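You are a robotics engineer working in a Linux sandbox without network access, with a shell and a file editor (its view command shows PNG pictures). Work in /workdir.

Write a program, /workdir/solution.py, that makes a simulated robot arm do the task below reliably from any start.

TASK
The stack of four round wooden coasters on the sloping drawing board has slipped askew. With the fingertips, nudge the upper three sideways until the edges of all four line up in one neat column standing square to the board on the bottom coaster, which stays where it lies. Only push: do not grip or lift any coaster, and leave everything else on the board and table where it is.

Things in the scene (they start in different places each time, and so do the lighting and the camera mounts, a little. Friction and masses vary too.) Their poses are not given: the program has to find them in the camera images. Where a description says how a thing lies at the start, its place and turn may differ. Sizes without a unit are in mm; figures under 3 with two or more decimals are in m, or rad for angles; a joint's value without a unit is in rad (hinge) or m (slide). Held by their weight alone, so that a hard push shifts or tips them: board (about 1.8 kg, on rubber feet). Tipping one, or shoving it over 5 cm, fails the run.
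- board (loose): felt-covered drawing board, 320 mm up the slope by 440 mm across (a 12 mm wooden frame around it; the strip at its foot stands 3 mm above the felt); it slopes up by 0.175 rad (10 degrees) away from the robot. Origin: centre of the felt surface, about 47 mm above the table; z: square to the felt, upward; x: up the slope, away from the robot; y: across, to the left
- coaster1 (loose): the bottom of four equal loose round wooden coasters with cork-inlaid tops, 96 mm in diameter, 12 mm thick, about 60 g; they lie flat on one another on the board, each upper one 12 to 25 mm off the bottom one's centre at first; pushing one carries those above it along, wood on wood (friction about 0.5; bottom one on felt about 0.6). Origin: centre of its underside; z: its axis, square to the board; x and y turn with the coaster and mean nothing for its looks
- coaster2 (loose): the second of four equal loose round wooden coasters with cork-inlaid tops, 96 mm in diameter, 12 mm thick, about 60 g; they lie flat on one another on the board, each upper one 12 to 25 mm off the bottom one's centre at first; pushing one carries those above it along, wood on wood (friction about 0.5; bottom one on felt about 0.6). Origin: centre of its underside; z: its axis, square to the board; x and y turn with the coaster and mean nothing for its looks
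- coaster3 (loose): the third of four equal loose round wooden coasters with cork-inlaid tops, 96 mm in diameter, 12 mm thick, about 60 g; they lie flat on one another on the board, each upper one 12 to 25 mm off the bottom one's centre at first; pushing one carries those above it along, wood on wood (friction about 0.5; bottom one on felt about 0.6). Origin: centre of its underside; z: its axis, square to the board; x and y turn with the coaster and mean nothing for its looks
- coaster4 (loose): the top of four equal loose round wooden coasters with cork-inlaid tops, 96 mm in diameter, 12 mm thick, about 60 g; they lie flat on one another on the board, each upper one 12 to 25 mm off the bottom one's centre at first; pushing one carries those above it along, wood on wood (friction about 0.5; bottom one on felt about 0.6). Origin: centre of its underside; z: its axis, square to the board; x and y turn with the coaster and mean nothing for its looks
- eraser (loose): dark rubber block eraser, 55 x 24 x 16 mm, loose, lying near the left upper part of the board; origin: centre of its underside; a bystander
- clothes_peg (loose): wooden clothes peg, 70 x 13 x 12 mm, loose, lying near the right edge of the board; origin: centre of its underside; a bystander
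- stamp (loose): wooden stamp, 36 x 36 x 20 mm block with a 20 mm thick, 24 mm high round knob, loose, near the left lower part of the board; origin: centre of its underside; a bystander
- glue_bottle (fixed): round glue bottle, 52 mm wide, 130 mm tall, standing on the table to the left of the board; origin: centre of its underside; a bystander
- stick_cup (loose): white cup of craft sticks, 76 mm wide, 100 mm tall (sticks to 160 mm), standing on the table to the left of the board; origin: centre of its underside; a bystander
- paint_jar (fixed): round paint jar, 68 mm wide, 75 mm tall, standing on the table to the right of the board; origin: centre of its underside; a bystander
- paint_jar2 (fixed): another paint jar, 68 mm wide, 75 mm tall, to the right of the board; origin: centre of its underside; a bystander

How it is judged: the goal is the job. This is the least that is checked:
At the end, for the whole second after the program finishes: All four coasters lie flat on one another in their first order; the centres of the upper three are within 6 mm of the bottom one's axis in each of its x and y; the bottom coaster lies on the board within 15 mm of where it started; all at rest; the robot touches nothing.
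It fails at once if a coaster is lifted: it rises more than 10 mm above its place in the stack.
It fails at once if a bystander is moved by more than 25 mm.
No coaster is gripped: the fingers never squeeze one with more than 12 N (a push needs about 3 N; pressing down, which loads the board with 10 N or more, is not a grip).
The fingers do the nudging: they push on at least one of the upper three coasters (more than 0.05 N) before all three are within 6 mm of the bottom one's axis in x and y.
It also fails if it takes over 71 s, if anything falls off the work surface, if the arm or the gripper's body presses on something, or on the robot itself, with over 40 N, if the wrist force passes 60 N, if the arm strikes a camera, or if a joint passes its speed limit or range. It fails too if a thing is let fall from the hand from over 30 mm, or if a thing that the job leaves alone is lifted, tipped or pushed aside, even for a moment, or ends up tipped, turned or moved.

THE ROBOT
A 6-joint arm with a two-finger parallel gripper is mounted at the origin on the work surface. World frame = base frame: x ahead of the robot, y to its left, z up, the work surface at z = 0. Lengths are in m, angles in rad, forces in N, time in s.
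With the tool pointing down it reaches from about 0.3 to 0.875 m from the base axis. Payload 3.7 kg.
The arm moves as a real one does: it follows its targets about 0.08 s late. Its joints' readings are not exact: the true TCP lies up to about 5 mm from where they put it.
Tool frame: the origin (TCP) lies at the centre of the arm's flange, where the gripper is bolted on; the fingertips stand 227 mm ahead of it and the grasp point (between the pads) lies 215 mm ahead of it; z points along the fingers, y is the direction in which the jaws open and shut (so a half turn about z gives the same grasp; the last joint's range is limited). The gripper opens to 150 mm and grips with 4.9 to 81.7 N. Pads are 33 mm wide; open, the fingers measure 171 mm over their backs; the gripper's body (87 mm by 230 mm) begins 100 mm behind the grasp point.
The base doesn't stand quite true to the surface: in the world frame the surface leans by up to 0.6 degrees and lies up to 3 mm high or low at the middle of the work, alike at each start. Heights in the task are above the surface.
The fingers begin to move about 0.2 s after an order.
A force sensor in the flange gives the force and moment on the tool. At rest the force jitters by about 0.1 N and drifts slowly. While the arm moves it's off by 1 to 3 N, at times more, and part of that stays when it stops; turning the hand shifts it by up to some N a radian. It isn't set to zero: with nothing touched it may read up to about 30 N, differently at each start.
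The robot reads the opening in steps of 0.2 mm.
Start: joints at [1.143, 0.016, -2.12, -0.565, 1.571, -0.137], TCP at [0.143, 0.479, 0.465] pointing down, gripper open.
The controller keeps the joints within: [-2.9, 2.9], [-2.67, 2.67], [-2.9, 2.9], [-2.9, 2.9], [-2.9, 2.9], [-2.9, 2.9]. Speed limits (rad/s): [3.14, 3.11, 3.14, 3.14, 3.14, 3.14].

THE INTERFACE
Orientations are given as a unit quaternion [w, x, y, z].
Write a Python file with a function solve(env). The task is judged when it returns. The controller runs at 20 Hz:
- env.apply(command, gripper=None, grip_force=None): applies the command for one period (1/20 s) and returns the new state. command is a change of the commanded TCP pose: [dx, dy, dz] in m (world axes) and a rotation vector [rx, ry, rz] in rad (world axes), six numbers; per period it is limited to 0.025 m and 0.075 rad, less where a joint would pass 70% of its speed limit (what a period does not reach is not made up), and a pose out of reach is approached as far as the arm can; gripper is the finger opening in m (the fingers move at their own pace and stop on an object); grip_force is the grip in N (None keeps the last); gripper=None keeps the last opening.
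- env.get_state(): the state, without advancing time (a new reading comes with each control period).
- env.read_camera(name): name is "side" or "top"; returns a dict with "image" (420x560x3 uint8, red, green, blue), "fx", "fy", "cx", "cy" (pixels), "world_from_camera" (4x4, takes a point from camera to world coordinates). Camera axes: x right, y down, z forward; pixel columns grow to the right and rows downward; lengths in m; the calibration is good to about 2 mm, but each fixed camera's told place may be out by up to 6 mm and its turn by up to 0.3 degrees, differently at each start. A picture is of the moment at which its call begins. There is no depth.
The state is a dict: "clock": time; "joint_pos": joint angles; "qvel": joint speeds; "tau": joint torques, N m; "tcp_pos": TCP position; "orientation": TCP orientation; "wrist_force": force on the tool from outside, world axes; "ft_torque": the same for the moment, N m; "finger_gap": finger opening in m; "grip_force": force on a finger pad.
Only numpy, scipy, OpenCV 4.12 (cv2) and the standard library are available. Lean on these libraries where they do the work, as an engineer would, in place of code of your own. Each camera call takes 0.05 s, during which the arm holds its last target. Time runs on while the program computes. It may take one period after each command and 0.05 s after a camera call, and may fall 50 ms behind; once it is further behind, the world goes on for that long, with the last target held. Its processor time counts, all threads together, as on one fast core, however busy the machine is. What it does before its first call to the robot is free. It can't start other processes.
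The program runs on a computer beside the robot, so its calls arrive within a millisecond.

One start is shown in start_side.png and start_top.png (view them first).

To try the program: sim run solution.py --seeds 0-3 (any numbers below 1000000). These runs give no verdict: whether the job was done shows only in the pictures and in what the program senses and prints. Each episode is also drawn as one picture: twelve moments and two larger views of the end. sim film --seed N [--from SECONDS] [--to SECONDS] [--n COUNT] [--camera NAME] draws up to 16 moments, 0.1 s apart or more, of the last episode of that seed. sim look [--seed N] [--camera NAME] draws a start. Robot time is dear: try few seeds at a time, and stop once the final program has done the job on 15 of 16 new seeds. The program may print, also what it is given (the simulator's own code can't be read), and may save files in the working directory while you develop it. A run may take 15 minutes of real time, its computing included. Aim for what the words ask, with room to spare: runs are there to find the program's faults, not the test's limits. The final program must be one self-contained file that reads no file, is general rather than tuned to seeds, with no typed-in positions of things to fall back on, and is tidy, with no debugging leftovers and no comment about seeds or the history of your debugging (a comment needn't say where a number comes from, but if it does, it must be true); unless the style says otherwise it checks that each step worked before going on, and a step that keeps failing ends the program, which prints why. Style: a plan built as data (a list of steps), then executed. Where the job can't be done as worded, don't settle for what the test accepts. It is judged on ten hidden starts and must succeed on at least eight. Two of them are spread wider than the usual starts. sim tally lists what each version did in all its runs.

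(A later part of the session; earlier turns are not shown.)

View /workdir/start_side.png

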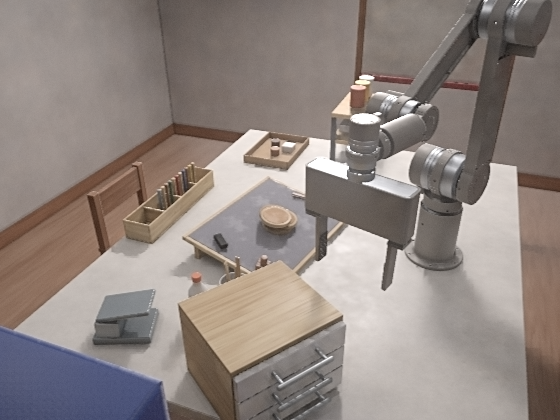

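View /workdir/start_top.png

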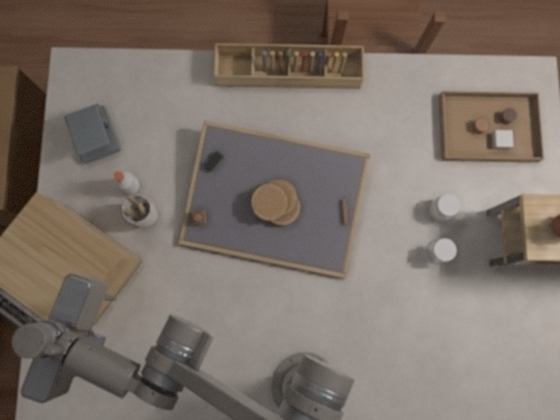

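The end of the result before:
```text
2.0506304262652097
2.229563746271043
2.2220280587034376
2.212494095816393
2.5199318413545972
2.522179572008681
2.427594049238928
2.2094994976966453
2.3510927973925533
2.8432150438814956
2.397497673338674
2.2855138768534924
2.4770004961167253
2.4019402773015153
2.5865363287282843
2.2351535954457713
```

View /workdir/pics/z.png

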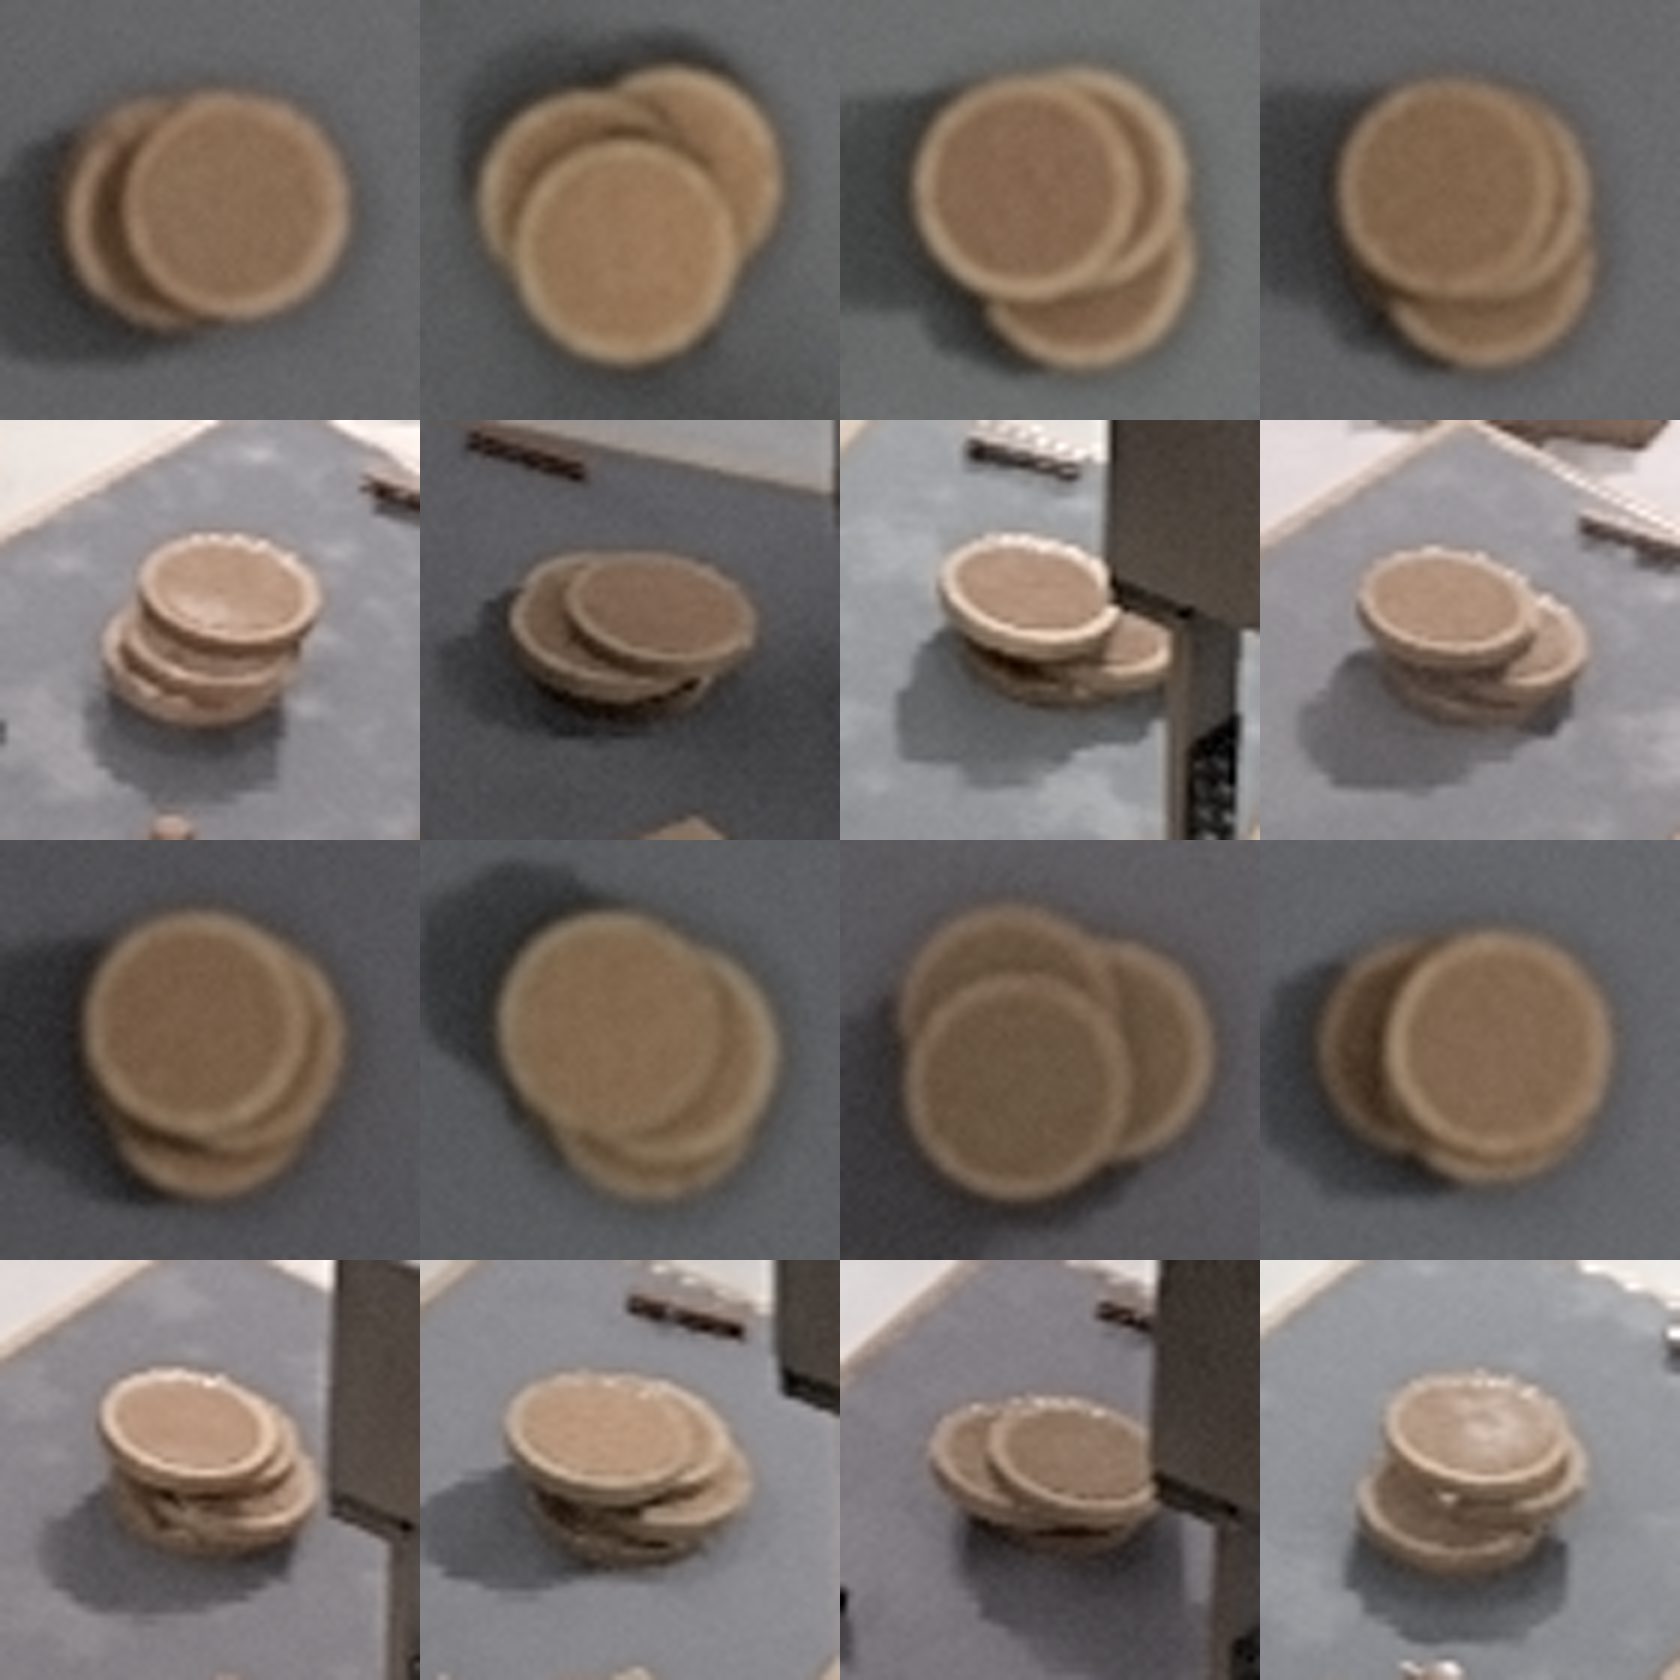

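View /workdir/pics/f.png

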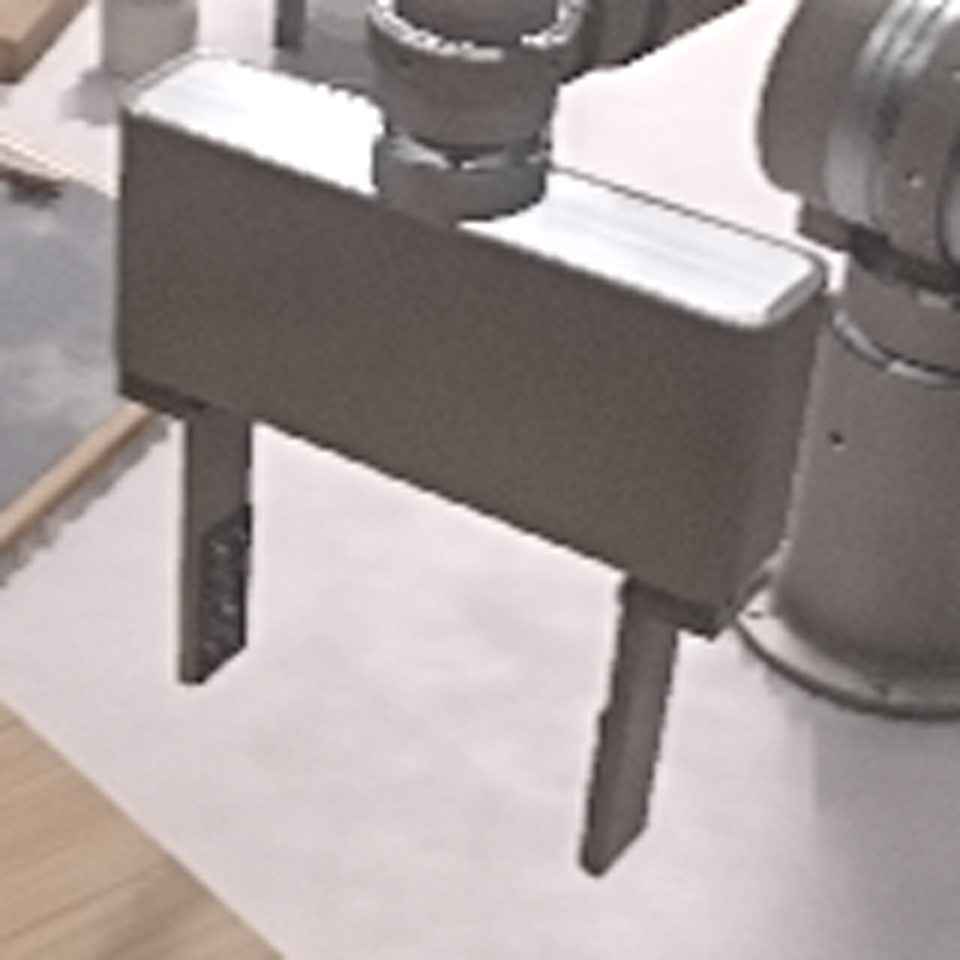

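```bash
cd /workdir; cat > v.py <<'E'
import pickle,cv2,numpy as np
ct=[(281,174),(252,210),(301,215),(320,176),(297,205),(260,211),(293,218),(273,191)]
cs=[(255,203),(272,221),(289,214),(254,194),(286,206),(277,226),(283,212),(258,208)]
R=[]
for n,cc in(('top',ct),('side',cs)):
  a=[];b=[]
  for i in range(8):
    d=pickle.load(open(f'data/g{i}.pkl','rb'));im=np.mean([f['image'] for f in d[n]],0);x,y=cc[i]
    c=im[y-30:y+30,x-30:x+30]
    f=np.median(c.reshape(-1,3)[:600],0) if n=='top' else np.median(c[-15:].reshape(-1,3),0)
    print(n,f,c[30,30])
    S=c[...,0]-c[...,2]*f[0]/f[2]; Q=S/(c[...,0]+5)
    up=lambda v:cv2.resize(np.clip(v*200+25,0,255).astype('u1'),None,fx=4,fy=4,interpolation=cv2.INTER_NEAREST)
    a.append(up(S/np.percentile(S,98)));b.append(up(Q/np.percentile(Q,92)))
  R+=[np.hstack(a),np.hstack(b)]
cv2.imwrite('pics/z.png',np.vstack(R))
E
python3 v.py
```

View /workdir/pics/z.png

```text
top [101.5 101.  103. ] [134.33333333 106.33333333  82.33333333]
top [83.33333333 83.         82.33333333] [152.33333333 119.66666667  90.33333333]
top [108.33333333 110.33333333 109.33333333] [130.33333333 100.33333333  77.33333333]
top [100.66666667 100.         101.33333333] [129.33333333 101.66666667  77.33333333]
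top [82.16666667 80.66666667 84.        ] [122.          95.          73.33333333]
top [85.66666667 85.66666667 86.33333333] [129.33333333 103.66666667  77.66666667]
top [92.33333333 89.33333333 91.        ] [105.          85.33333333  65.33333333]
top [ 98.33333333  99.         103.        ] [128.33333333 102.          80.        ]
side [136.66666667 134.         138.        ] [209.33333333 180.         161.33333333]
side [72.66666667 72.         74.66666667] [120.66666667  96.          78.33333333]
side [118.66666667 117.         118.5       ] [225.33333333 199.33333333 178.66666667]
side [140.33333333 137.66666667 141.66666667] [171.33333333 142.33333333 122.        ]
side [131.66666667 128.         132.        ] [222.66666667 193.66666667 171.66666667]
side [134.66666667 133.83333333 138.66666667] [170.         141.66666667 117.66666667]
side [79.33333333 75.83333333 79.66666667] [139.66666667 116.          96.66666667]
side [123.83333333 125.5        129.66666667] [186.66666667 163.         142.66666667]
```

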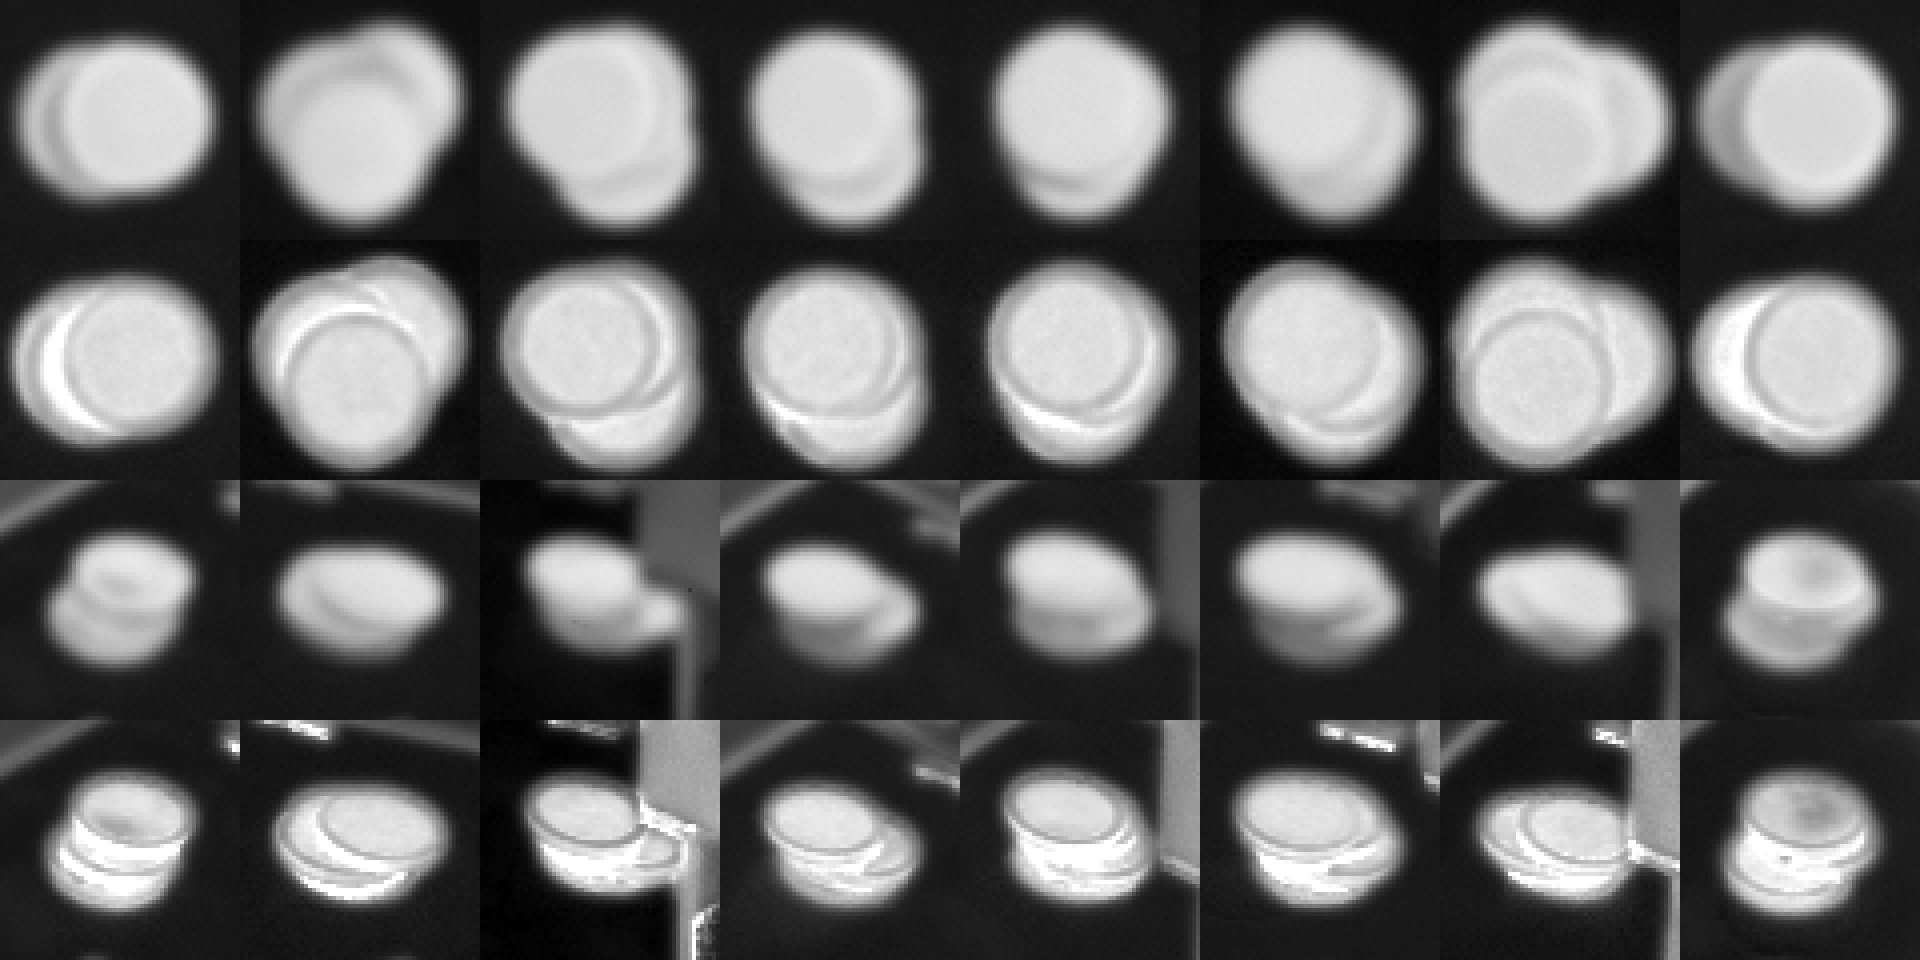

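```bash
cd /workdir; cat > vis.py <<'E'
import itertools

import cv2
import numpy as np
from scipy import ndimage, optimize
from scipy.spatial.transform import Rotation

cv2.setNumThreads(1)

RADIUS, THICK, COUNT = 0.048, 0.012, 4
CORK_RADIUS = 0.041
FELT_HALF = np.array([0.160, 0.220])
FRAME, SLOPE, BOARD_HEIGHT = 0.012, 0.175, 0.047
CHROMA_BLUR = {"top": 1.9, "side": 1.6}
LUMA_BLUR = {"top": 0.9, "side": 0.5}


class StepFailed(Exception):
    pass


class Board:
    """The board's frame: x up the slope, y to the left, z square to the felt."""

    def __init__(self, x, y, yaw):
        self.origin = np.array([x, y, BOARD_HEIGHT])
        self.turn = Rotation.from_euler("ZY", [yaw, -SLOPE])

    def to_world(self, points):
        return self.turn.apply(points) + self.origin

    def from_world(self, points):
        return self.turn.inv().apply(points - self.origin)


class Picture:
    """The mean of a few frames of one camera."""

    def __init__(self, name, frames):
        self.name = name
        self.image = np.mean([f["image"] for f in frames], axis=0).astype(np.float32)
        self.focal = np.array([frames[0]["fx"], frames[0]["fy"]])
        self.centre = np.array([frames[0]["cx"], frames[0]["cy"]])
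        pose = np.asarray(frames[0]["world_from_camera"])
        self.axes, self.eye = pose[:3, :3], pose[:3, 3]

    def project(self, points):
        local = (points - self.eye) @ self.axes
        return local[..., :2] / local[..., 2:] * self.focal + self.centre

    def rays(self, pixels):
        flat = (pixels - self.centre) / self.focal
        return np.concatenate([flat, np.ones_like(flat[..., :1])], axis=-1) @ self.axes.T

    def sample(self, layer, points):
        pixels = self.project(points)
        return ndimage.map_coordinates(layer, [pixels[..., 1], pixels[..., 0]], order=1, mode="nearest")

    def warmth(self, board):
        """Red less blue, weighted so that felt, lit or shaded, gives zero."""
        felt = board.to_world(grid(FELT_HALF - 0.02, 0.01).reshape(-1, 3))
        red, blue = self.image[..., 0], self.image[..., 2]
        return red - blue * np.median(self.sample(red / (blue + 1e-3), felt))


def grid(half, pitch, height=0.0):
    x, y = np.meshgrid(*(np.arange(-h, h + pitch / 2, pitch) for h in half), indexing="ij")
    return np.stack([x, y, np.full_like(x, height)], axis=-1)


def rectangle(half):
    t = np.linspace(-1, 1, 60)
    sides = [np.c_[t, np.full_like(t, s)] for s in (-1, 1)]
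    outline = np.vstack(sides + [side[:, ::-1] for side in sides]) * half
    return np.c_[outline, np.zeros(len(outline))]


def find_board(top):
    """Match the wooden frame, a thin warm rectangle, in the top picture."""
    warm = top.image[..., 0] - top.image[..., 2]
    ridge = np.clip(cv2.morphologyEx(warm, cv2.MORPH_TOPHAT, np.ones((13, 13), np.uint8)), 0, 25)
    outline = rectangle(FELT_HALF + FRAME / 2)

    pitch, reach = 0.004, np.array([0.5, 0.0, BOARD_HEIGHT])
    table = grid((0.55, 0.6), pitch) + reach
    plan = cv2.GaussianBlur(top.sample(ridge, table), (0, 0), 1.5)
    guesses = []
    for yaw in np.radians(np.arange(-45, 46, 3)):
        cells = np.rint(Board(0, 0, yaw).to_world(outline)[:, :2] / pitch).astype(int)
        corner = cells.min(axis=0)
        template = np.zeros(np.ptp(cells, axis=0) + 1, np.float32)
        template[tuple((cells - corner).T)] = 1
        _, score, _, (col, row) = cv2.minMaxLoc(cv2.matchTemplate(plan, template, cv2.TM_CCORR))
        guesses.append((score, *(table[row, col, :2] - corner * pitch), yaw))
    guess = np.array(max(guesses)[1:])

    ridge = cv2.GaussianBlur(ridge, (0, 0), 1.5)
    on_frame = lambda pose: top.sample(ridge, Board(*pose).to_world(outline))
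    simplex = guess + np.vstack([np.zeros(3), np.diag([0.005, 0.005, 0.02])])
    pose = optimize.minimize(lambda p: -on_frame(p).mean(), guess, method="Nelder-Mead",
                             options={"initial_simplex": simplex, "xatol": 1e-4, "fatol": 1e-3}).x
    seen = on_frame(pose)
    if np.mean(seen > max(0.4 * np.median(seen), 4)) < 0.8:
        raise StepFailed("the board's frame is not in the top picture")
    return Board(*pose)


def find_pile(top, board):
    """Rough centre of the largest wooden patch on the felt."""
    points = grid(FELT_HALF - 0.008, 0.002, 3 * THICK)
    warm = top.sample(top.warmth(board), board.to_world(points.reshape(-1, 3))).reshape(points.shape[:2])
    labels, _ = ndimage.label(warm > 0.5 * np.percentile(warm, 97))
    patch = labels == 1 + np.argmax(np.bincount(labels.ravel(), minlength=2)[1:])
    if not 0.8 < patch.sum() * 0.002 ** 2 / (np.pi * RADIUS ** 2) < 2.5:
        raise StepFailed("no stack of coasters on the board")
    return points[patch, :2].mean(axis=0)


class StackView:
    """A window on the stack in one picture, to compare with drawings of four discs."""

    def __init__(self, picture, board, centre, half=32):
        self.name = picture.name
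        u, v = np.rint(picture.project(board.to_world([*centre, 2 * THICK]))).astype(int)
        window = np.s_[v - half:v + half, u - half:u + half]
        pixels = np.stack(np.meshgrid(np.arange(u - half, u + half), np.arange(v - half, v + half)), axis=-1)
        rays = picture.rays(pixels) @ board.turn.as_matrix()
        eye = board.from_world(picture.eye)
        lean = rays[..., :2] / rays[..., 2:]
        # Where each pixel's ray crosses the five planes between and around the coasters.
        self.hits = np.array([eye[:2] + lean * (k * THICK - eye[2]) for k in range(COUNT + 1)], np.float32)
        self.hits = np.ascontiguousarray(np.moveaxis(self.hits, -1, 0))
        middle = self.hits[:, 2]
        self.per_pixel = np.stack([middle[:, half, half + 1], middle[:, half + 1, half]], 1) - middle[:, half, half, None]
        self.ramp = ((pixels - (u, v)) / half).astype(np.float32).transpose(2, 0, 1)

        chroma = picture.warmth(board)[window]
        self.chroma = chroma / np.percentile(chroma, 95)
        luma = np.log(cv2.cvtColor(picture.image[window], cv2.COLOR_RGB2GRAY) + 20)
        self.detail = luma - cv2.GaussianBlur(luma, (0, 0), 2.0)
        labels, _ = ndimage.label(self.chroma > 0.45)
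        pile = labels == 1 + np.argmax(np.bincount(labels.ravel(), minlength=2)[1:])
        self.pile = pile
        self.near = ndimage.distance_transform_edt(~pile) <= 4

    def cover(self, offset, radius):
        """Share of each pixel inside a circle, given the pixels' offsets from its centre."""
        (a, b), (c, d) = self.per_pixel
        x, y = offset
        distance = np.sqrt(x * x + y * y) + 1e-9
        pixel = np.sqrt((a * x + c * y) ** 2 + (b * x + d * y) ** 2) / distance + 1e-9
        return np.clip(0.5 + (radius - distance) / pixel, 0, 1)

    def draw(self, centres):
        """Visible share of each coaster's cork, rim and side in each pixel."""
        offsets = self.hits[:, 1:] - centres.T.astype(np.float32)[..., None, None]
        down = self.hits[:, :-1] - self.hits[:, 1:]
        along = np.clip(-(offsets * down).sum(0) / ((down * down).sum(0) + 1e-12), 0, 1)
        body = self.cover(offsets + along * down, RADIUS)
        face = np.minimum(self.cover(offsets, RADIUS), body)
        cork = self.cover(offsets, CORK_RADIUS)
        hidden = np.zeros_like(body)
        for k in range(COUNT - 2, -1, -1):
            hidden[k] = np.maximum(hidden[k + 1], body[k + 1])
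        body, face, cork = (np.maximum(part - hidden, 0) for part in (body, face, cork))
        return cork, face - cork, body - face

    def explain(self, layers, observed):
        """What is left of a picture after each drawn layer takes the brightness that suits it best."""
        basis = np.array([layer[self.near] for layer in layers], float)
        target = observed[self.near]
        gains = np.linalg.solve(basis @ basis.T + 1e-2 * np.eye(len(basis)), basis @ target)
        return gains @ basis - target

    def misfit(self, centres):
        cork, rim, side = self.draw(centres)
        blur = lambda layer, sigma: cv2.GaussianBlur(layer, (0, 0), sigma)
        face = cork + rim
        lower, sides = face[:-1].sum(0), side.sum(0)
        shaded = [lower, sides, *(lower * self.ramp), *(sides * self.ramp)]
        chroma = [blur(layer, CHROMA_BLUR[self.name]) for layer in [face[-1], *shaded]]
        luma = [blur(layer, LUMA_BLUR[self.name]) for layer in [cork[-1], rim[-1], rim[:-1].sum(0), *shaded]]
        detail = [layer - blur(layer, 2.0) for layer in luma]
        return np.r_[self.explain(chroma, self.chroma) / 0.03, self.explain(detail, self.detail) / (0.02 if self.name=='top' else 0.06)]


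def fit_stack(top, side, centres, shift, rounds):
    """Refine the four centres and the shift by which the side camera disagrees with the top one."""
    def misfit(p):
        discs = p[:-2].reshape(COUNT, 2) / 1000
        return np.r_[top.misfit(discs), side.misfit(discs + p[-2:] / 1000)]
    def slopes(p):
        return optimize.approx_fprime(p, misfit, 0.2)
    fit = optimize.least_squares(misfit, np.r_[centres.ravel(), shift] * 1000, slopes, loss="soft_l1",
                                 max_nfev=rounds, ftol=1e-3, x_scale=5.0, tr_solver="exact")
    return fit.cost / len(fit.fun), fit.x[:-2].reshape(COUNT, 2) / 1000, fit.x[-2:] / 1000
E
cat > t.py <<'E'
import os; os.environ['OMP_NUM_THREADS']=os.environ['OPENBLAS_NUM_THREADS']='1'
import pickle,time,sys
from vis import *
np.set_printoptions(precision=1,suppress=True,linewidth=200)
def overlay(v,pic,c,board):
    im=np.clip(v.detail*600+128,0,255).astype('u1');im=cv2.cvtColor(cv2.resize(im,None,fx=5,fy=5,interpolation=cv2.INTER_CUBIC),cv2.COLOR_GRAY2BGR)
    a,b,s=v.draw(c); m=a.sum(0)*.6+b.sum(0)+s.sum(0)*.3
    m=cv2.cvtColor(cv2.resize((m*255).clip(0,255).astype('u1'),None,fx=5,fy=5,interpolation=cv2.INTER_CUBIC),cv2.COLOR_GRAY2BGR)
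    r=v.misfit(c);n=len(r)//2;o=[im,m]
    for q in(r[:n],r[n:]):
        z=np.zeros(v.near.shape);z[v.near]=q
        o.append(cv2.cvtColor(cv2.resize((z*25+128).clip(0,255).astype('u1'),None,fx=5,fy=5,interpolation=0),cv2.COLOR_GRAY2BGR))
    return np.hstack([cv2.resize(x,(224,224),interpolation=cv2.INTER_AREA) for x in o])
if __name__=='__main__':
  rows=[];rng=np.random.default_rng(0)
  for i in (0,1,3,4,5,7):
    d=pickle.load(open(f'data/g{i}.pkl','rb'));P={n:Picture(n,d[n]) for n in d}
    t=time.time();B=find_board(P['top']);c=find_pile(P['top'],B);print(i,B.origin*1000,B.turn.as_euler('ZYX',degrees=True),c*1000,time.time()-t)
    T,S=StackView(P['top'],B,c),StackView(P['side'],B,c)
    t=time.time();res=[fit_stack(T,S,c+rng.normal(0,.012,(4,2)),np.zeros(2),25) for _ in range(12)];res.sort(key=lambda r:r[0]);print((time.time()-t)/12)
    for r in res[:4]:print('  %.3f'%r[0],r[1][0]*1000,((r[1][1:]-r[1][0])*1000).ravel(),np.linalg.norm(r[1][1:]-r[1][0],axis=1)*1000,r[2]*1000)
    r=res[0];rows.append(np.hstack([overlay(T,P['top'],r[1],B),overlay(S,P['side'],r[1]+r[2],B)]))
  cv2.imwrite('pics/z.png',np.vstack(rows))
E
python3 t.py
```

View /workdir/pics/z.png

```text
0 [568.1  34.7  47. ] [-14.2 -10.    0. ] [ 6.7 29.2] 0.06802940368652344
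0.46657880147298175
  0.561 [16.4 16.1] [-11.8  30.8 -16.5  22.3  -7.   -0.2] [33.  27.7  7. ] [-11.6   2.7]
  0.774 [ 8.1 46.2] [ -7.6  -0.1   4.1 -31.3  -3.4 -18.8] [ 7.6 31.6 19.1] [-6.7 -8.6]
  0.779 [10.3 41.5] [  3.1 -26.3 -10.6   4.5  -3.9 -17. ] [26.5 11.5 17.5] [-8.8 -5.3]
  0.784 [ 9.4 44. ] [  4.1 -28.8  -9.9   1.4  -3.4 -18.2] [29.1 10.  18.5] [-8.4 -6.8]
1 [491.9 161.9  47. ] [ 12.8 -10.    0. ] [-8.6 -4.9] 0.05586862564086914
0.4098089536031087
  0.653 [-27.2   2.4] [ 28.9 -28.3  27.6  10.7   1.2   0.5] [40.4 29.6  1.3] [ -0.4 -11.5]
  0.653 [-27.3   2.4] [ 28.9 -28.3  27.6  10.7   1.3   0.5] [40.4 29.6  1.4] [ -0.5 -11.6]
  0.693 [ 2.8 14.4] [ -1.  -40.1 -13.6 -24.5 -29.6 -12. ] [40.1 28.  32. ] [  1.1 -10.2]
  0.758 [  2.7 -26.3] [-29.6  28.6  -2.4  39.3 -29.   29.3] [41.2 39.4 41.2] [  0.6 -12.3]
3 [573.8  -0.   47. ] [-12.4 -10.   -0. ] [  9.5 -15.4] 0.059065818786621094
0.44949454069137573
  0.477 [ 5.9 -8. ] [ -9.4 -19.3  16.9  -8.8  12.9   6.2] [21.5 19.  14.3] [ 0.2 12.1]
  0.477 [ 5.8 -8.1] [ -9.4 -19.3  16.9  -8.8  12.9   6.2] [21.4 19.1 14.4] [ 0.2 12.1]
  0.532 [  6.7 -23.3] [ 15.1  23.2 -13.6  -4.3  14.    6.4] [27.7 14.3 15.4] [-2.6 26.5]
  0.532 [  6.5 -23.4] [ 15.3  23.3 -13.4  -4.2  14.2   6.5] [27.9 14.  15.6] [-2.7 26.5]
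4 [490.8  13.5  47. ] [-11.8 -10.    0. ] [6.1 8. ] 0.05691194534301758
0.38517653942108154
  0.695 [ 6.1 17.2] [  7.2 -19.9 -17.1  -9.2  11.4  -0.7] [21.2 19.4 11.4] [-2.   5.7]
  0.695 [ 6.  17.4] [  7.4 -20.  -17.   -9.3  11.5  -0.9] [21.4 19.4 11.5] [-2.   5.8]
  0.873 [-10.7   7.5] [ 23.3 -10.2  30.    5.5  26.9   9.7] [25.5 30.5 28.6] [-0.7  4.1]
  0.882 [13.9 -2.9] [-24.7  10.8   6.5  19.8   0.8  19.6] [27.  20.9 19.7] [1. 6.]
5 [486.4 131.6  47. ] [ -6.5 -10.    0. ] [-12.  -15.8] 0.05544877052307129
0.41617490847905475
  0.501 [0.9 0.7] [-28.5 -23.8 -11.6 -29.2  -3.6  -4.7] [37.1 31.4  6. ] [2.3 1.3]
  0.623 [-13.1  -6.8] [  3.  -21.7 -14.3 -16.1  11.8   3.6] [21.9 21.5 12.3] [1.2 0.3]
  0.672 [-28.  -22.7] [18.4 17.6 17.5 -5.5 26.7 19.5] [25.5 18.3 33. ] [1.  0.7]
  0.800 [-17.5 -27.9] [ 17.4  27.4 -10.8   2.9   7.8   0.6] [32.4 11.1  7.8] [ 1.6 17.8]
7 [540.6  85.4  47. ] [ -7.8 -10.    0. ] [-14.4  23.9] 0.0569303035736084
0.4810674587885539
  0.598 [-6.1 11.1] [ -9.5  34.3 -15.3   3.2  -2.2   1.2] [35.6 15.6  2.5] [4.3 2.1]
  0.724 [-14.7  46.2] [ -5.1 -33.3   8.5 -35.5   5.4 -33.1] [33.7 36.5 33.6] [ 5.6 -1. ]
  0.735 [-14.5  46.1] [ -4.8 -32.6  -4.7 -34.2   6.2 -33.9] [32.9 34.5 34.5] [5.1 0.8]
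  0.741 [-14.4  46.1] [ -4.8 -30.9  -4.  -34.8   6.1 -34. ] [31.3 35.  34.5] [5.  0.9]
```

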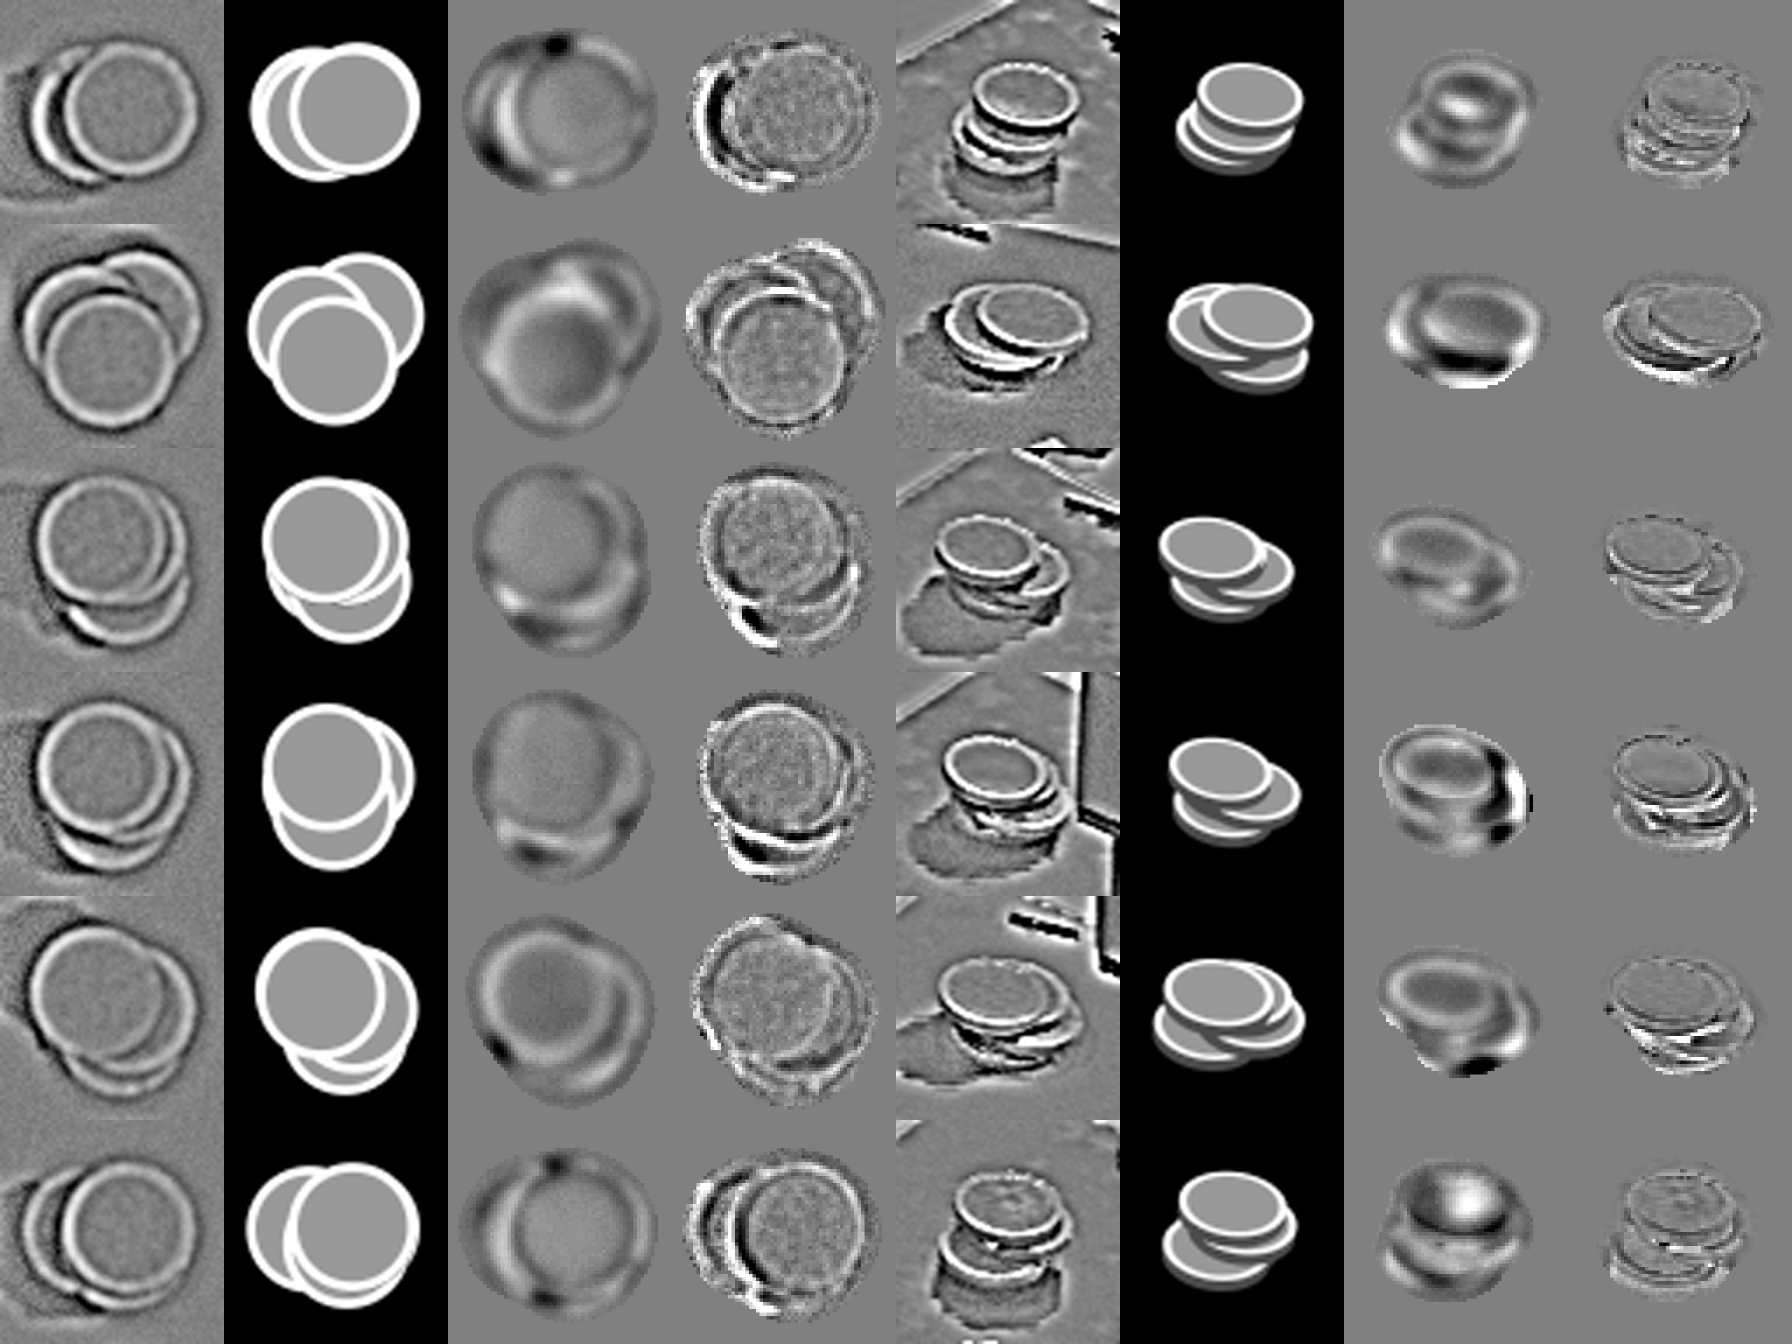

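```bash
cd /workdir; python3 - <<'E'
s=open('vis.py').read()
s=s.replace('''class StackView:''','''def find_top_coaster(picture, board, near):
    """The only coaster whose pale rim shows all the way round its darker cork."""
    luma = np.log(cv2.cvtColor(picture.image, cv2.COLOR_RGB2GRAY) + 20)
    angles = np.linspace(0, 2 * np.pi, 36, endpoint=False)
    circle = np.c_[np.cos(angles), np.sin(angles), np.zeros_like(angles)]
    places = grid((0.044, 0.044), 0.002, COUNT * THICK).reshape(-1, 1, 3) + [*near, 0]
    rim, cork, core = (picture.sample(luma, board.to_world(places + r * circle))
                       for r in ((RADIUS + CORK_RADIUS) / 2, CORK_RADIUS - 0.005, CORK_RADIUS - 0.012))
    score = np.tanh((rim - cork) / 0.04).mean(axis=1) - np.tanh(np.abs(core - cork) / 0.08).mean(axis=1)
    return places[np.argmax(score), 0, :2]


class StackView:''')
s=s.replace("return self.turn.apply(points) + self.origin","return np.asarray(points) @ self.turn.as_matrix().T + self.origin")
s=s.replace('''    def cover(''','''        band = ndimage.distance_transform_edt(pile) + ndimage.distance_transform_edt(~pile)
        edge = (band <= 5) & (pixels.sum(axis=-1) % 2 == 0)
        level = np.maximum(ndimage.maximum_filter(self.chroma, 5), 0.5)
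        self.edge_hits = self.hits[:, :, edge]
        self.edge_wood = np.clip((self.chroma / level)[edge] * 2.5 - 0.9, 0, 1)

    def outline_misfit(self, stacks):
        """Disagreement with the wood's outline for many stacks (coaster, xy, stack) at once."""
        offsets = self.edge_hits[:, 1:, :, None] - stacks.transpose(1, 0, 2)[:, :, None].astype(np.float32)
        down = (self.edge_hits[:, :-1] - self.edge_hits[:, 1:])[..., None]
        along = np.clip(-(offsets * down).sum(0) / ((down * down).sum(0) + 1e-12), 0, 1)
        wood = self.cover(offsets + along * down, RADIUS, 3.0).max(axis=0)
        return ((wood - self.edge_wood[:, None]) ** 2).sum(axis=0)

    def cover(''')
s=s.replace("def cover(self, offset, radius):","def cover(self, offset, radius, softness=1.0):").replace("(radius - distance) / pixel,","(radius - distance) / (softness * pixel),")
s+='''

def search_stack(top, side, centre, top_coaster, shift):
    def stacks(p):
        lower = p.reshape(COUNT - 1, 2, -1)
        return np.concatenate([lower, np.broadcast_to(top_coaster[:, None], lower[:1].shape)])
    def cost(p):
        s = stacks(p)
        return top.outline_misfit(s) + side.outline_misfit(s + shift[:, None])
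    bounds = [(c - 0.035, c + 0.035) for c in centre] * (COUNT - 1)
    best = optimize.differential_evolution(cost, bounds, strategy="rand1bin", recombination=0.9, mutation=(0.4,0.8), popsize=10, maxiter=90, tol=0.02, vectorized=True, updating="deferred", polish=False)
    return best.fun, stacks(best.x)[..., 0]
'''
open('vis.py','w').write(s)
s=open('t.py').read()
a=s.index("    t=time.time();res=");b=s.index("    r=res[0]")
s=s[:a]+'''    tc=find_top_coaster(P['top'],B,c);sh=find_top_coaster(P['side'],B,c)-tc;print(tc*1000,sh*1000)
    res=[]
    for k in range(3):
      t=time.time();f,g=search_stack(T,S,c,tc,sh);t1=time.time()-t;r=fit_stack(T,S,g,sh,20);res.append(r)
      print('  %.1f'%f,g[0]*1000,'%.2f %.2f'%(t1,time.time()-t),'  %.3f'%r[0],r[1][0]*1000,((r[1][1:]-r[1][0])*1000).ravel(),np.linalg.norm(r[1][1:]-r[1][0],axis=1)*1000,r[2]*1000)
    res.sort(key=lambda r:r[0])
'''+s[b:]
open('t.py','w').write(s)
E
python3 t.py
```

View /workdir/pics/z.png

```text
0 [568.1  34.7  47. ] [-14.2 -10.    0. ] [ 6.7 29.2] 0.07064056396484375
[ 8.7 15.2] [-10.   2.]
  6.8 [15.9 21.7] 0.32 0.61   0.559 [14.6 28.6] [-10.3  18.2 -13.8   9.2  -4.2 -13.5] [20.9 16.6 14.1] [-12.2   3.3]
  6.8 [15.2 24.2] 0.30 0.61   0.559 [14.6 28.7] [-10.2  18.2 -13.6   9.2  -4.2 -13.5] [20.9 16.4 14.1] [-12.3   3.3]
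  6.9 [15.7 21.3] 0.24 0.50   0.559 [14.6 28.6] [-10.3  18.2 -13.9   9.3  -4.3 -13.5] [21.  16.8 14.1] [-12.2   3.3]
1 [491.9 161.9  47. ] [ 12.8 -10.    0. ] [-8.6 -4.9] 0.05943918228149414
[-24.6   3.1] [  0. -12.]
  9.1 [ -9.3 -13.8] 0.27 0.40   0.544 [ -8.7 -12.7] [ 10.4 -13.2   9.1  25.7 -18.   15.2] [16.8 27.3 23.5] [  0.2 -10.9]
  16.1 [  3.1 -26.8] 0.26 0.39   0.648 [  2.8 -26.2] [-12.3  31.7  -2.3  39.4 -29.6  28.8] [34.  39.4 41.3] [  1.3 -11.8]
  9.1 [ -9.  -14.2] 0.35 0.45   0.544 [ -8.7 -12.8] [ 10.4 -13.    9.1  25.9 -17.9  15.3] [16.7 27.4 23.6] [  0.2 -10.9]
3 [573.8  -0.   47. ] [-12.4 -10.   -0. ] [  9.5 -15.4] 0.06132626533508301
[19.5 -3.4] [ 0. 12.]
  11.2 [  4.5 -12.8] 0.26 0.41   0.477 [ 5.7 -8.1] [ -9.4 -19.2  17.   -8.7  13.    6.2] [21.4 19.1 14.4] [ 0.2 12.1]
  11.1 [  4.3 -13. ] 0.37 0.65   0.477 [ 5.7 -8. ] [ -9.2 -19.3  17.1  -8.8  13.1   6.1] [21.4 19.2 14.5] [ 0.2 12.2]
  11.1 [  4.1 -12.6] 0.47 0.70   0.477 [ 5.8 -8.1] [ -9.4 -19.2  16.9  -8.8  13.    6.2] [21.4 19.1 14.4] [ 0.2 12.2]
4 [490.8  13.5  47. ] [-11.8 -10.    0. ] [6.1 8. ] 0.09451818466186523
[16.1 16. ] [2. 6.]
  10.8 [ 2.7 13.1] 0.62 0.86   0.605 [ 5.1 16.5] [-15.4  -9.1   7.8 -18.3  12.2   0. ] [17.9 19.9 12.2] [-1.   5.7]
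  10.9 [ 2.9 13.8] 0.48 0.77   0.605 [ 5.1 16.6] [-15.4  -9.2   7.8 -18.4  12.2  -0. ] [17.9 20.  12.2] [-1.   5.7]
  10.8 [ 2.3 13.2] 0.53 0.73   0.605 [ 5.1 16.6] [-15.4  -9.2   7.8 -18.4  12.1  -0. ] [17.9 20.  12.1] [-1.   5.6]
5 [486.4 131.6  47. ] [ -6.5 -10.    0. ] [-12.  -15.8] 0.11236095428466797
[-0.  -3.8] [0. 0.]
  14.3 [-15.1 -13. ] 0.53 0.76   0.474 [-13.2  -7. ] [-14.2 -16.    2.9 -21.2  11.8   3.8] [21.4 21.4 12.4] [1.7 0.9]
  14.2 [-16.  -12.6] 0.49 0.72   0.474 [-13.8  -7.3] [-13.6 -15.7   3.5 -21.   12.3   4.1] [20.8 21.2 13. ] [1.7 0.8]
  14.2 [-15.8 -12. ] 0.59 0.82   0.474 [-13.8  -7.4] [-13.6 -15.7   3.5 -20.9  12.3   4.2] [20.7 21.2 13. ] [1.7 0.8]
7 [540.6  85.4  47. ] [ -7.8 -10.    0. ] [-14.4  23.9] 0.11847710609436035
[-10.4  11.9] [6. 4.]
  10.4 [-4.9 17.8] 0.52 0.77   0.602 [-5.6 22.8] [-10.1  22.5 -15.7  -9.4  -2.8 -11.5] [24.6 18.3 11.8] [4.2 2.9]
  10.4 [-6.2 21.3] 0.51 0.85   0.602 [-5.3 21.7] [-10.5  23.6 -16.2  -8.1  -3.2 -10.3] [25.8 18.1 10.8] [4.2 2.9]
  10.4 [-4.6 17.3] 0.41 0.81   0.601 [-5.7 23. ] [-10.1  22.3 -15.8  -9.4  -2.8 -11.6] [24.5 18.4 12. ] [4.3 2.9]
```

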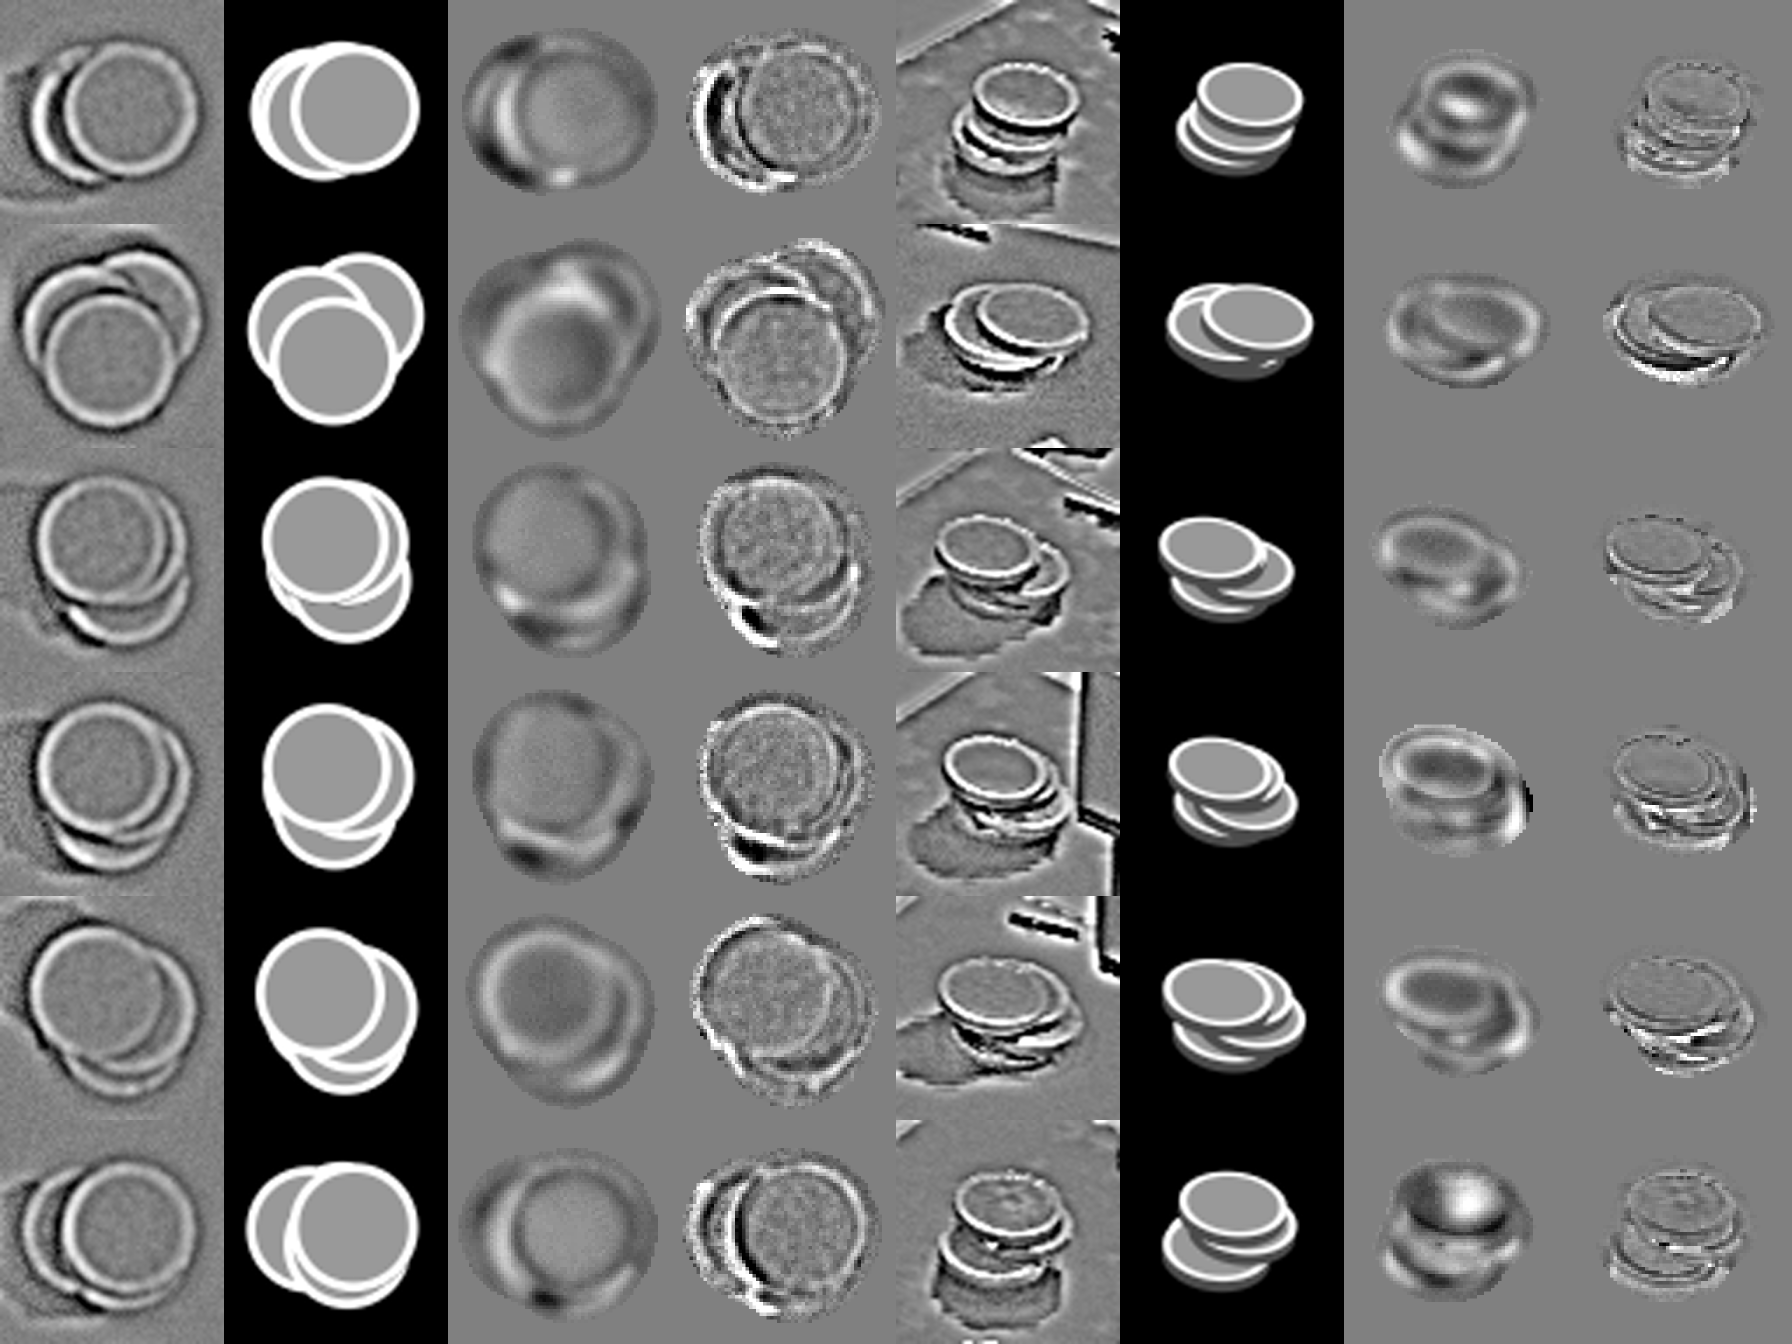

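```bash
cd /workdir; cat > tune.py <<'E'
import os; os.environ['OMP_NUM_THREADS']=os.environ['OPENBLAS_NUM_THREADS']='1'
import pickle,vis
from vis import *
D=[]
for i in (0,1,3,5,7):
    d=pickle.load(open(f'data/g{i}.pkl','rb'));P={n:Picture(n,d[n]) for n in d}
    B=find_board(P['top']);c=find_pile(P['top'],B);T,S=StackView(P['top'],B,c),StackView(P['side'],B,c)
    tc=find_top_coaster(P['top'],B,c);sh=find_top_coaster(P['side'],B,c)-tc
    r=min((fit_stack(T,S,search_stack(T,S,c,tc,sh)[1],sh,20) for _ in range(2)),key=lambda r:r[0]);D.append([T,S,r[1],r[2]])
def setp(p):
    vis.CORK_RADIUS=p[0]/1000;vis.CHROMA_BLUR.update(top=p[1],side=p[2]);vis.LUMA_BLUR.update(top=p[3],side=p[4]);vis.RADIUS=p[5]/1000
def f(p):
    setp(p);return np.concatenate([np.r_[T.misfit(c),S.misfit(c+s)] for T,S,c,s in D])
p=np.array([41,1.9,1.6,.9,.5,48])
for k in range(3):
    r=optimize.least_squares(f,p,loss='soft_l1',diff_step=.01);p=r.x;print(p,r.cost);setp(p)
    for d in D: _,d[2],d[3]=fit_stack(*d,20)
for T,S,c,s in D:
    print(np.linalg.norm(c[1:]-c[0],axis=1)*1000,[np.std(x) for v in(T.misfit(c),S.misfit(c+s)) for x in np.split(v,2)])
E
python3 tune.py
```

```text
[39.47872693  2.08358482  1.81312518  0.8663112   0.56441758 48.07896792] 17659.421625368355
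[39.1836592   2.08486195  1.82643307  0.84895705  0.57707288 48.1639283 ] 17446.40387561673
[38.97368599  2.08282693  1.82970652  0.83517629  0.58660725 48.22910258] 17370.943386180836
[19.32540294 18.22423372 14.20261928] [np.float64(1.205040146163611), np.float64(1.7694989557599514), np.float64(1.277405970671392), np.float64(1.0416888712099595)]
[15.57308564 27.38692917 24.32370689] [np.float64(1.1889262531985312), np.float64(1.508708275589986), np.float64(0.8744080084972682), np.float64(1.6954461460154766)]
[20.86171445 18.41405746 14.31337048] [np.float64(0.8486521060519447), np.float64(1.830818763250592), np.float64(0.889945972094078), np.float64(1.0982736111870022)]
[22.18969943 21.46956256 10.90321122] [np.float64(0.7501436277455332), np.float64(1.454771869254933), np.float64(1.1095994322186205), np.float64(1.5433684008256436)]
[34.82280564 15.6273322   3.23642982] [np.float64(1.1621632961863029), np.float64(1.7902480995019439), np.float64(1.8285405413067408), np.float64(0.9655881569490683)]
```

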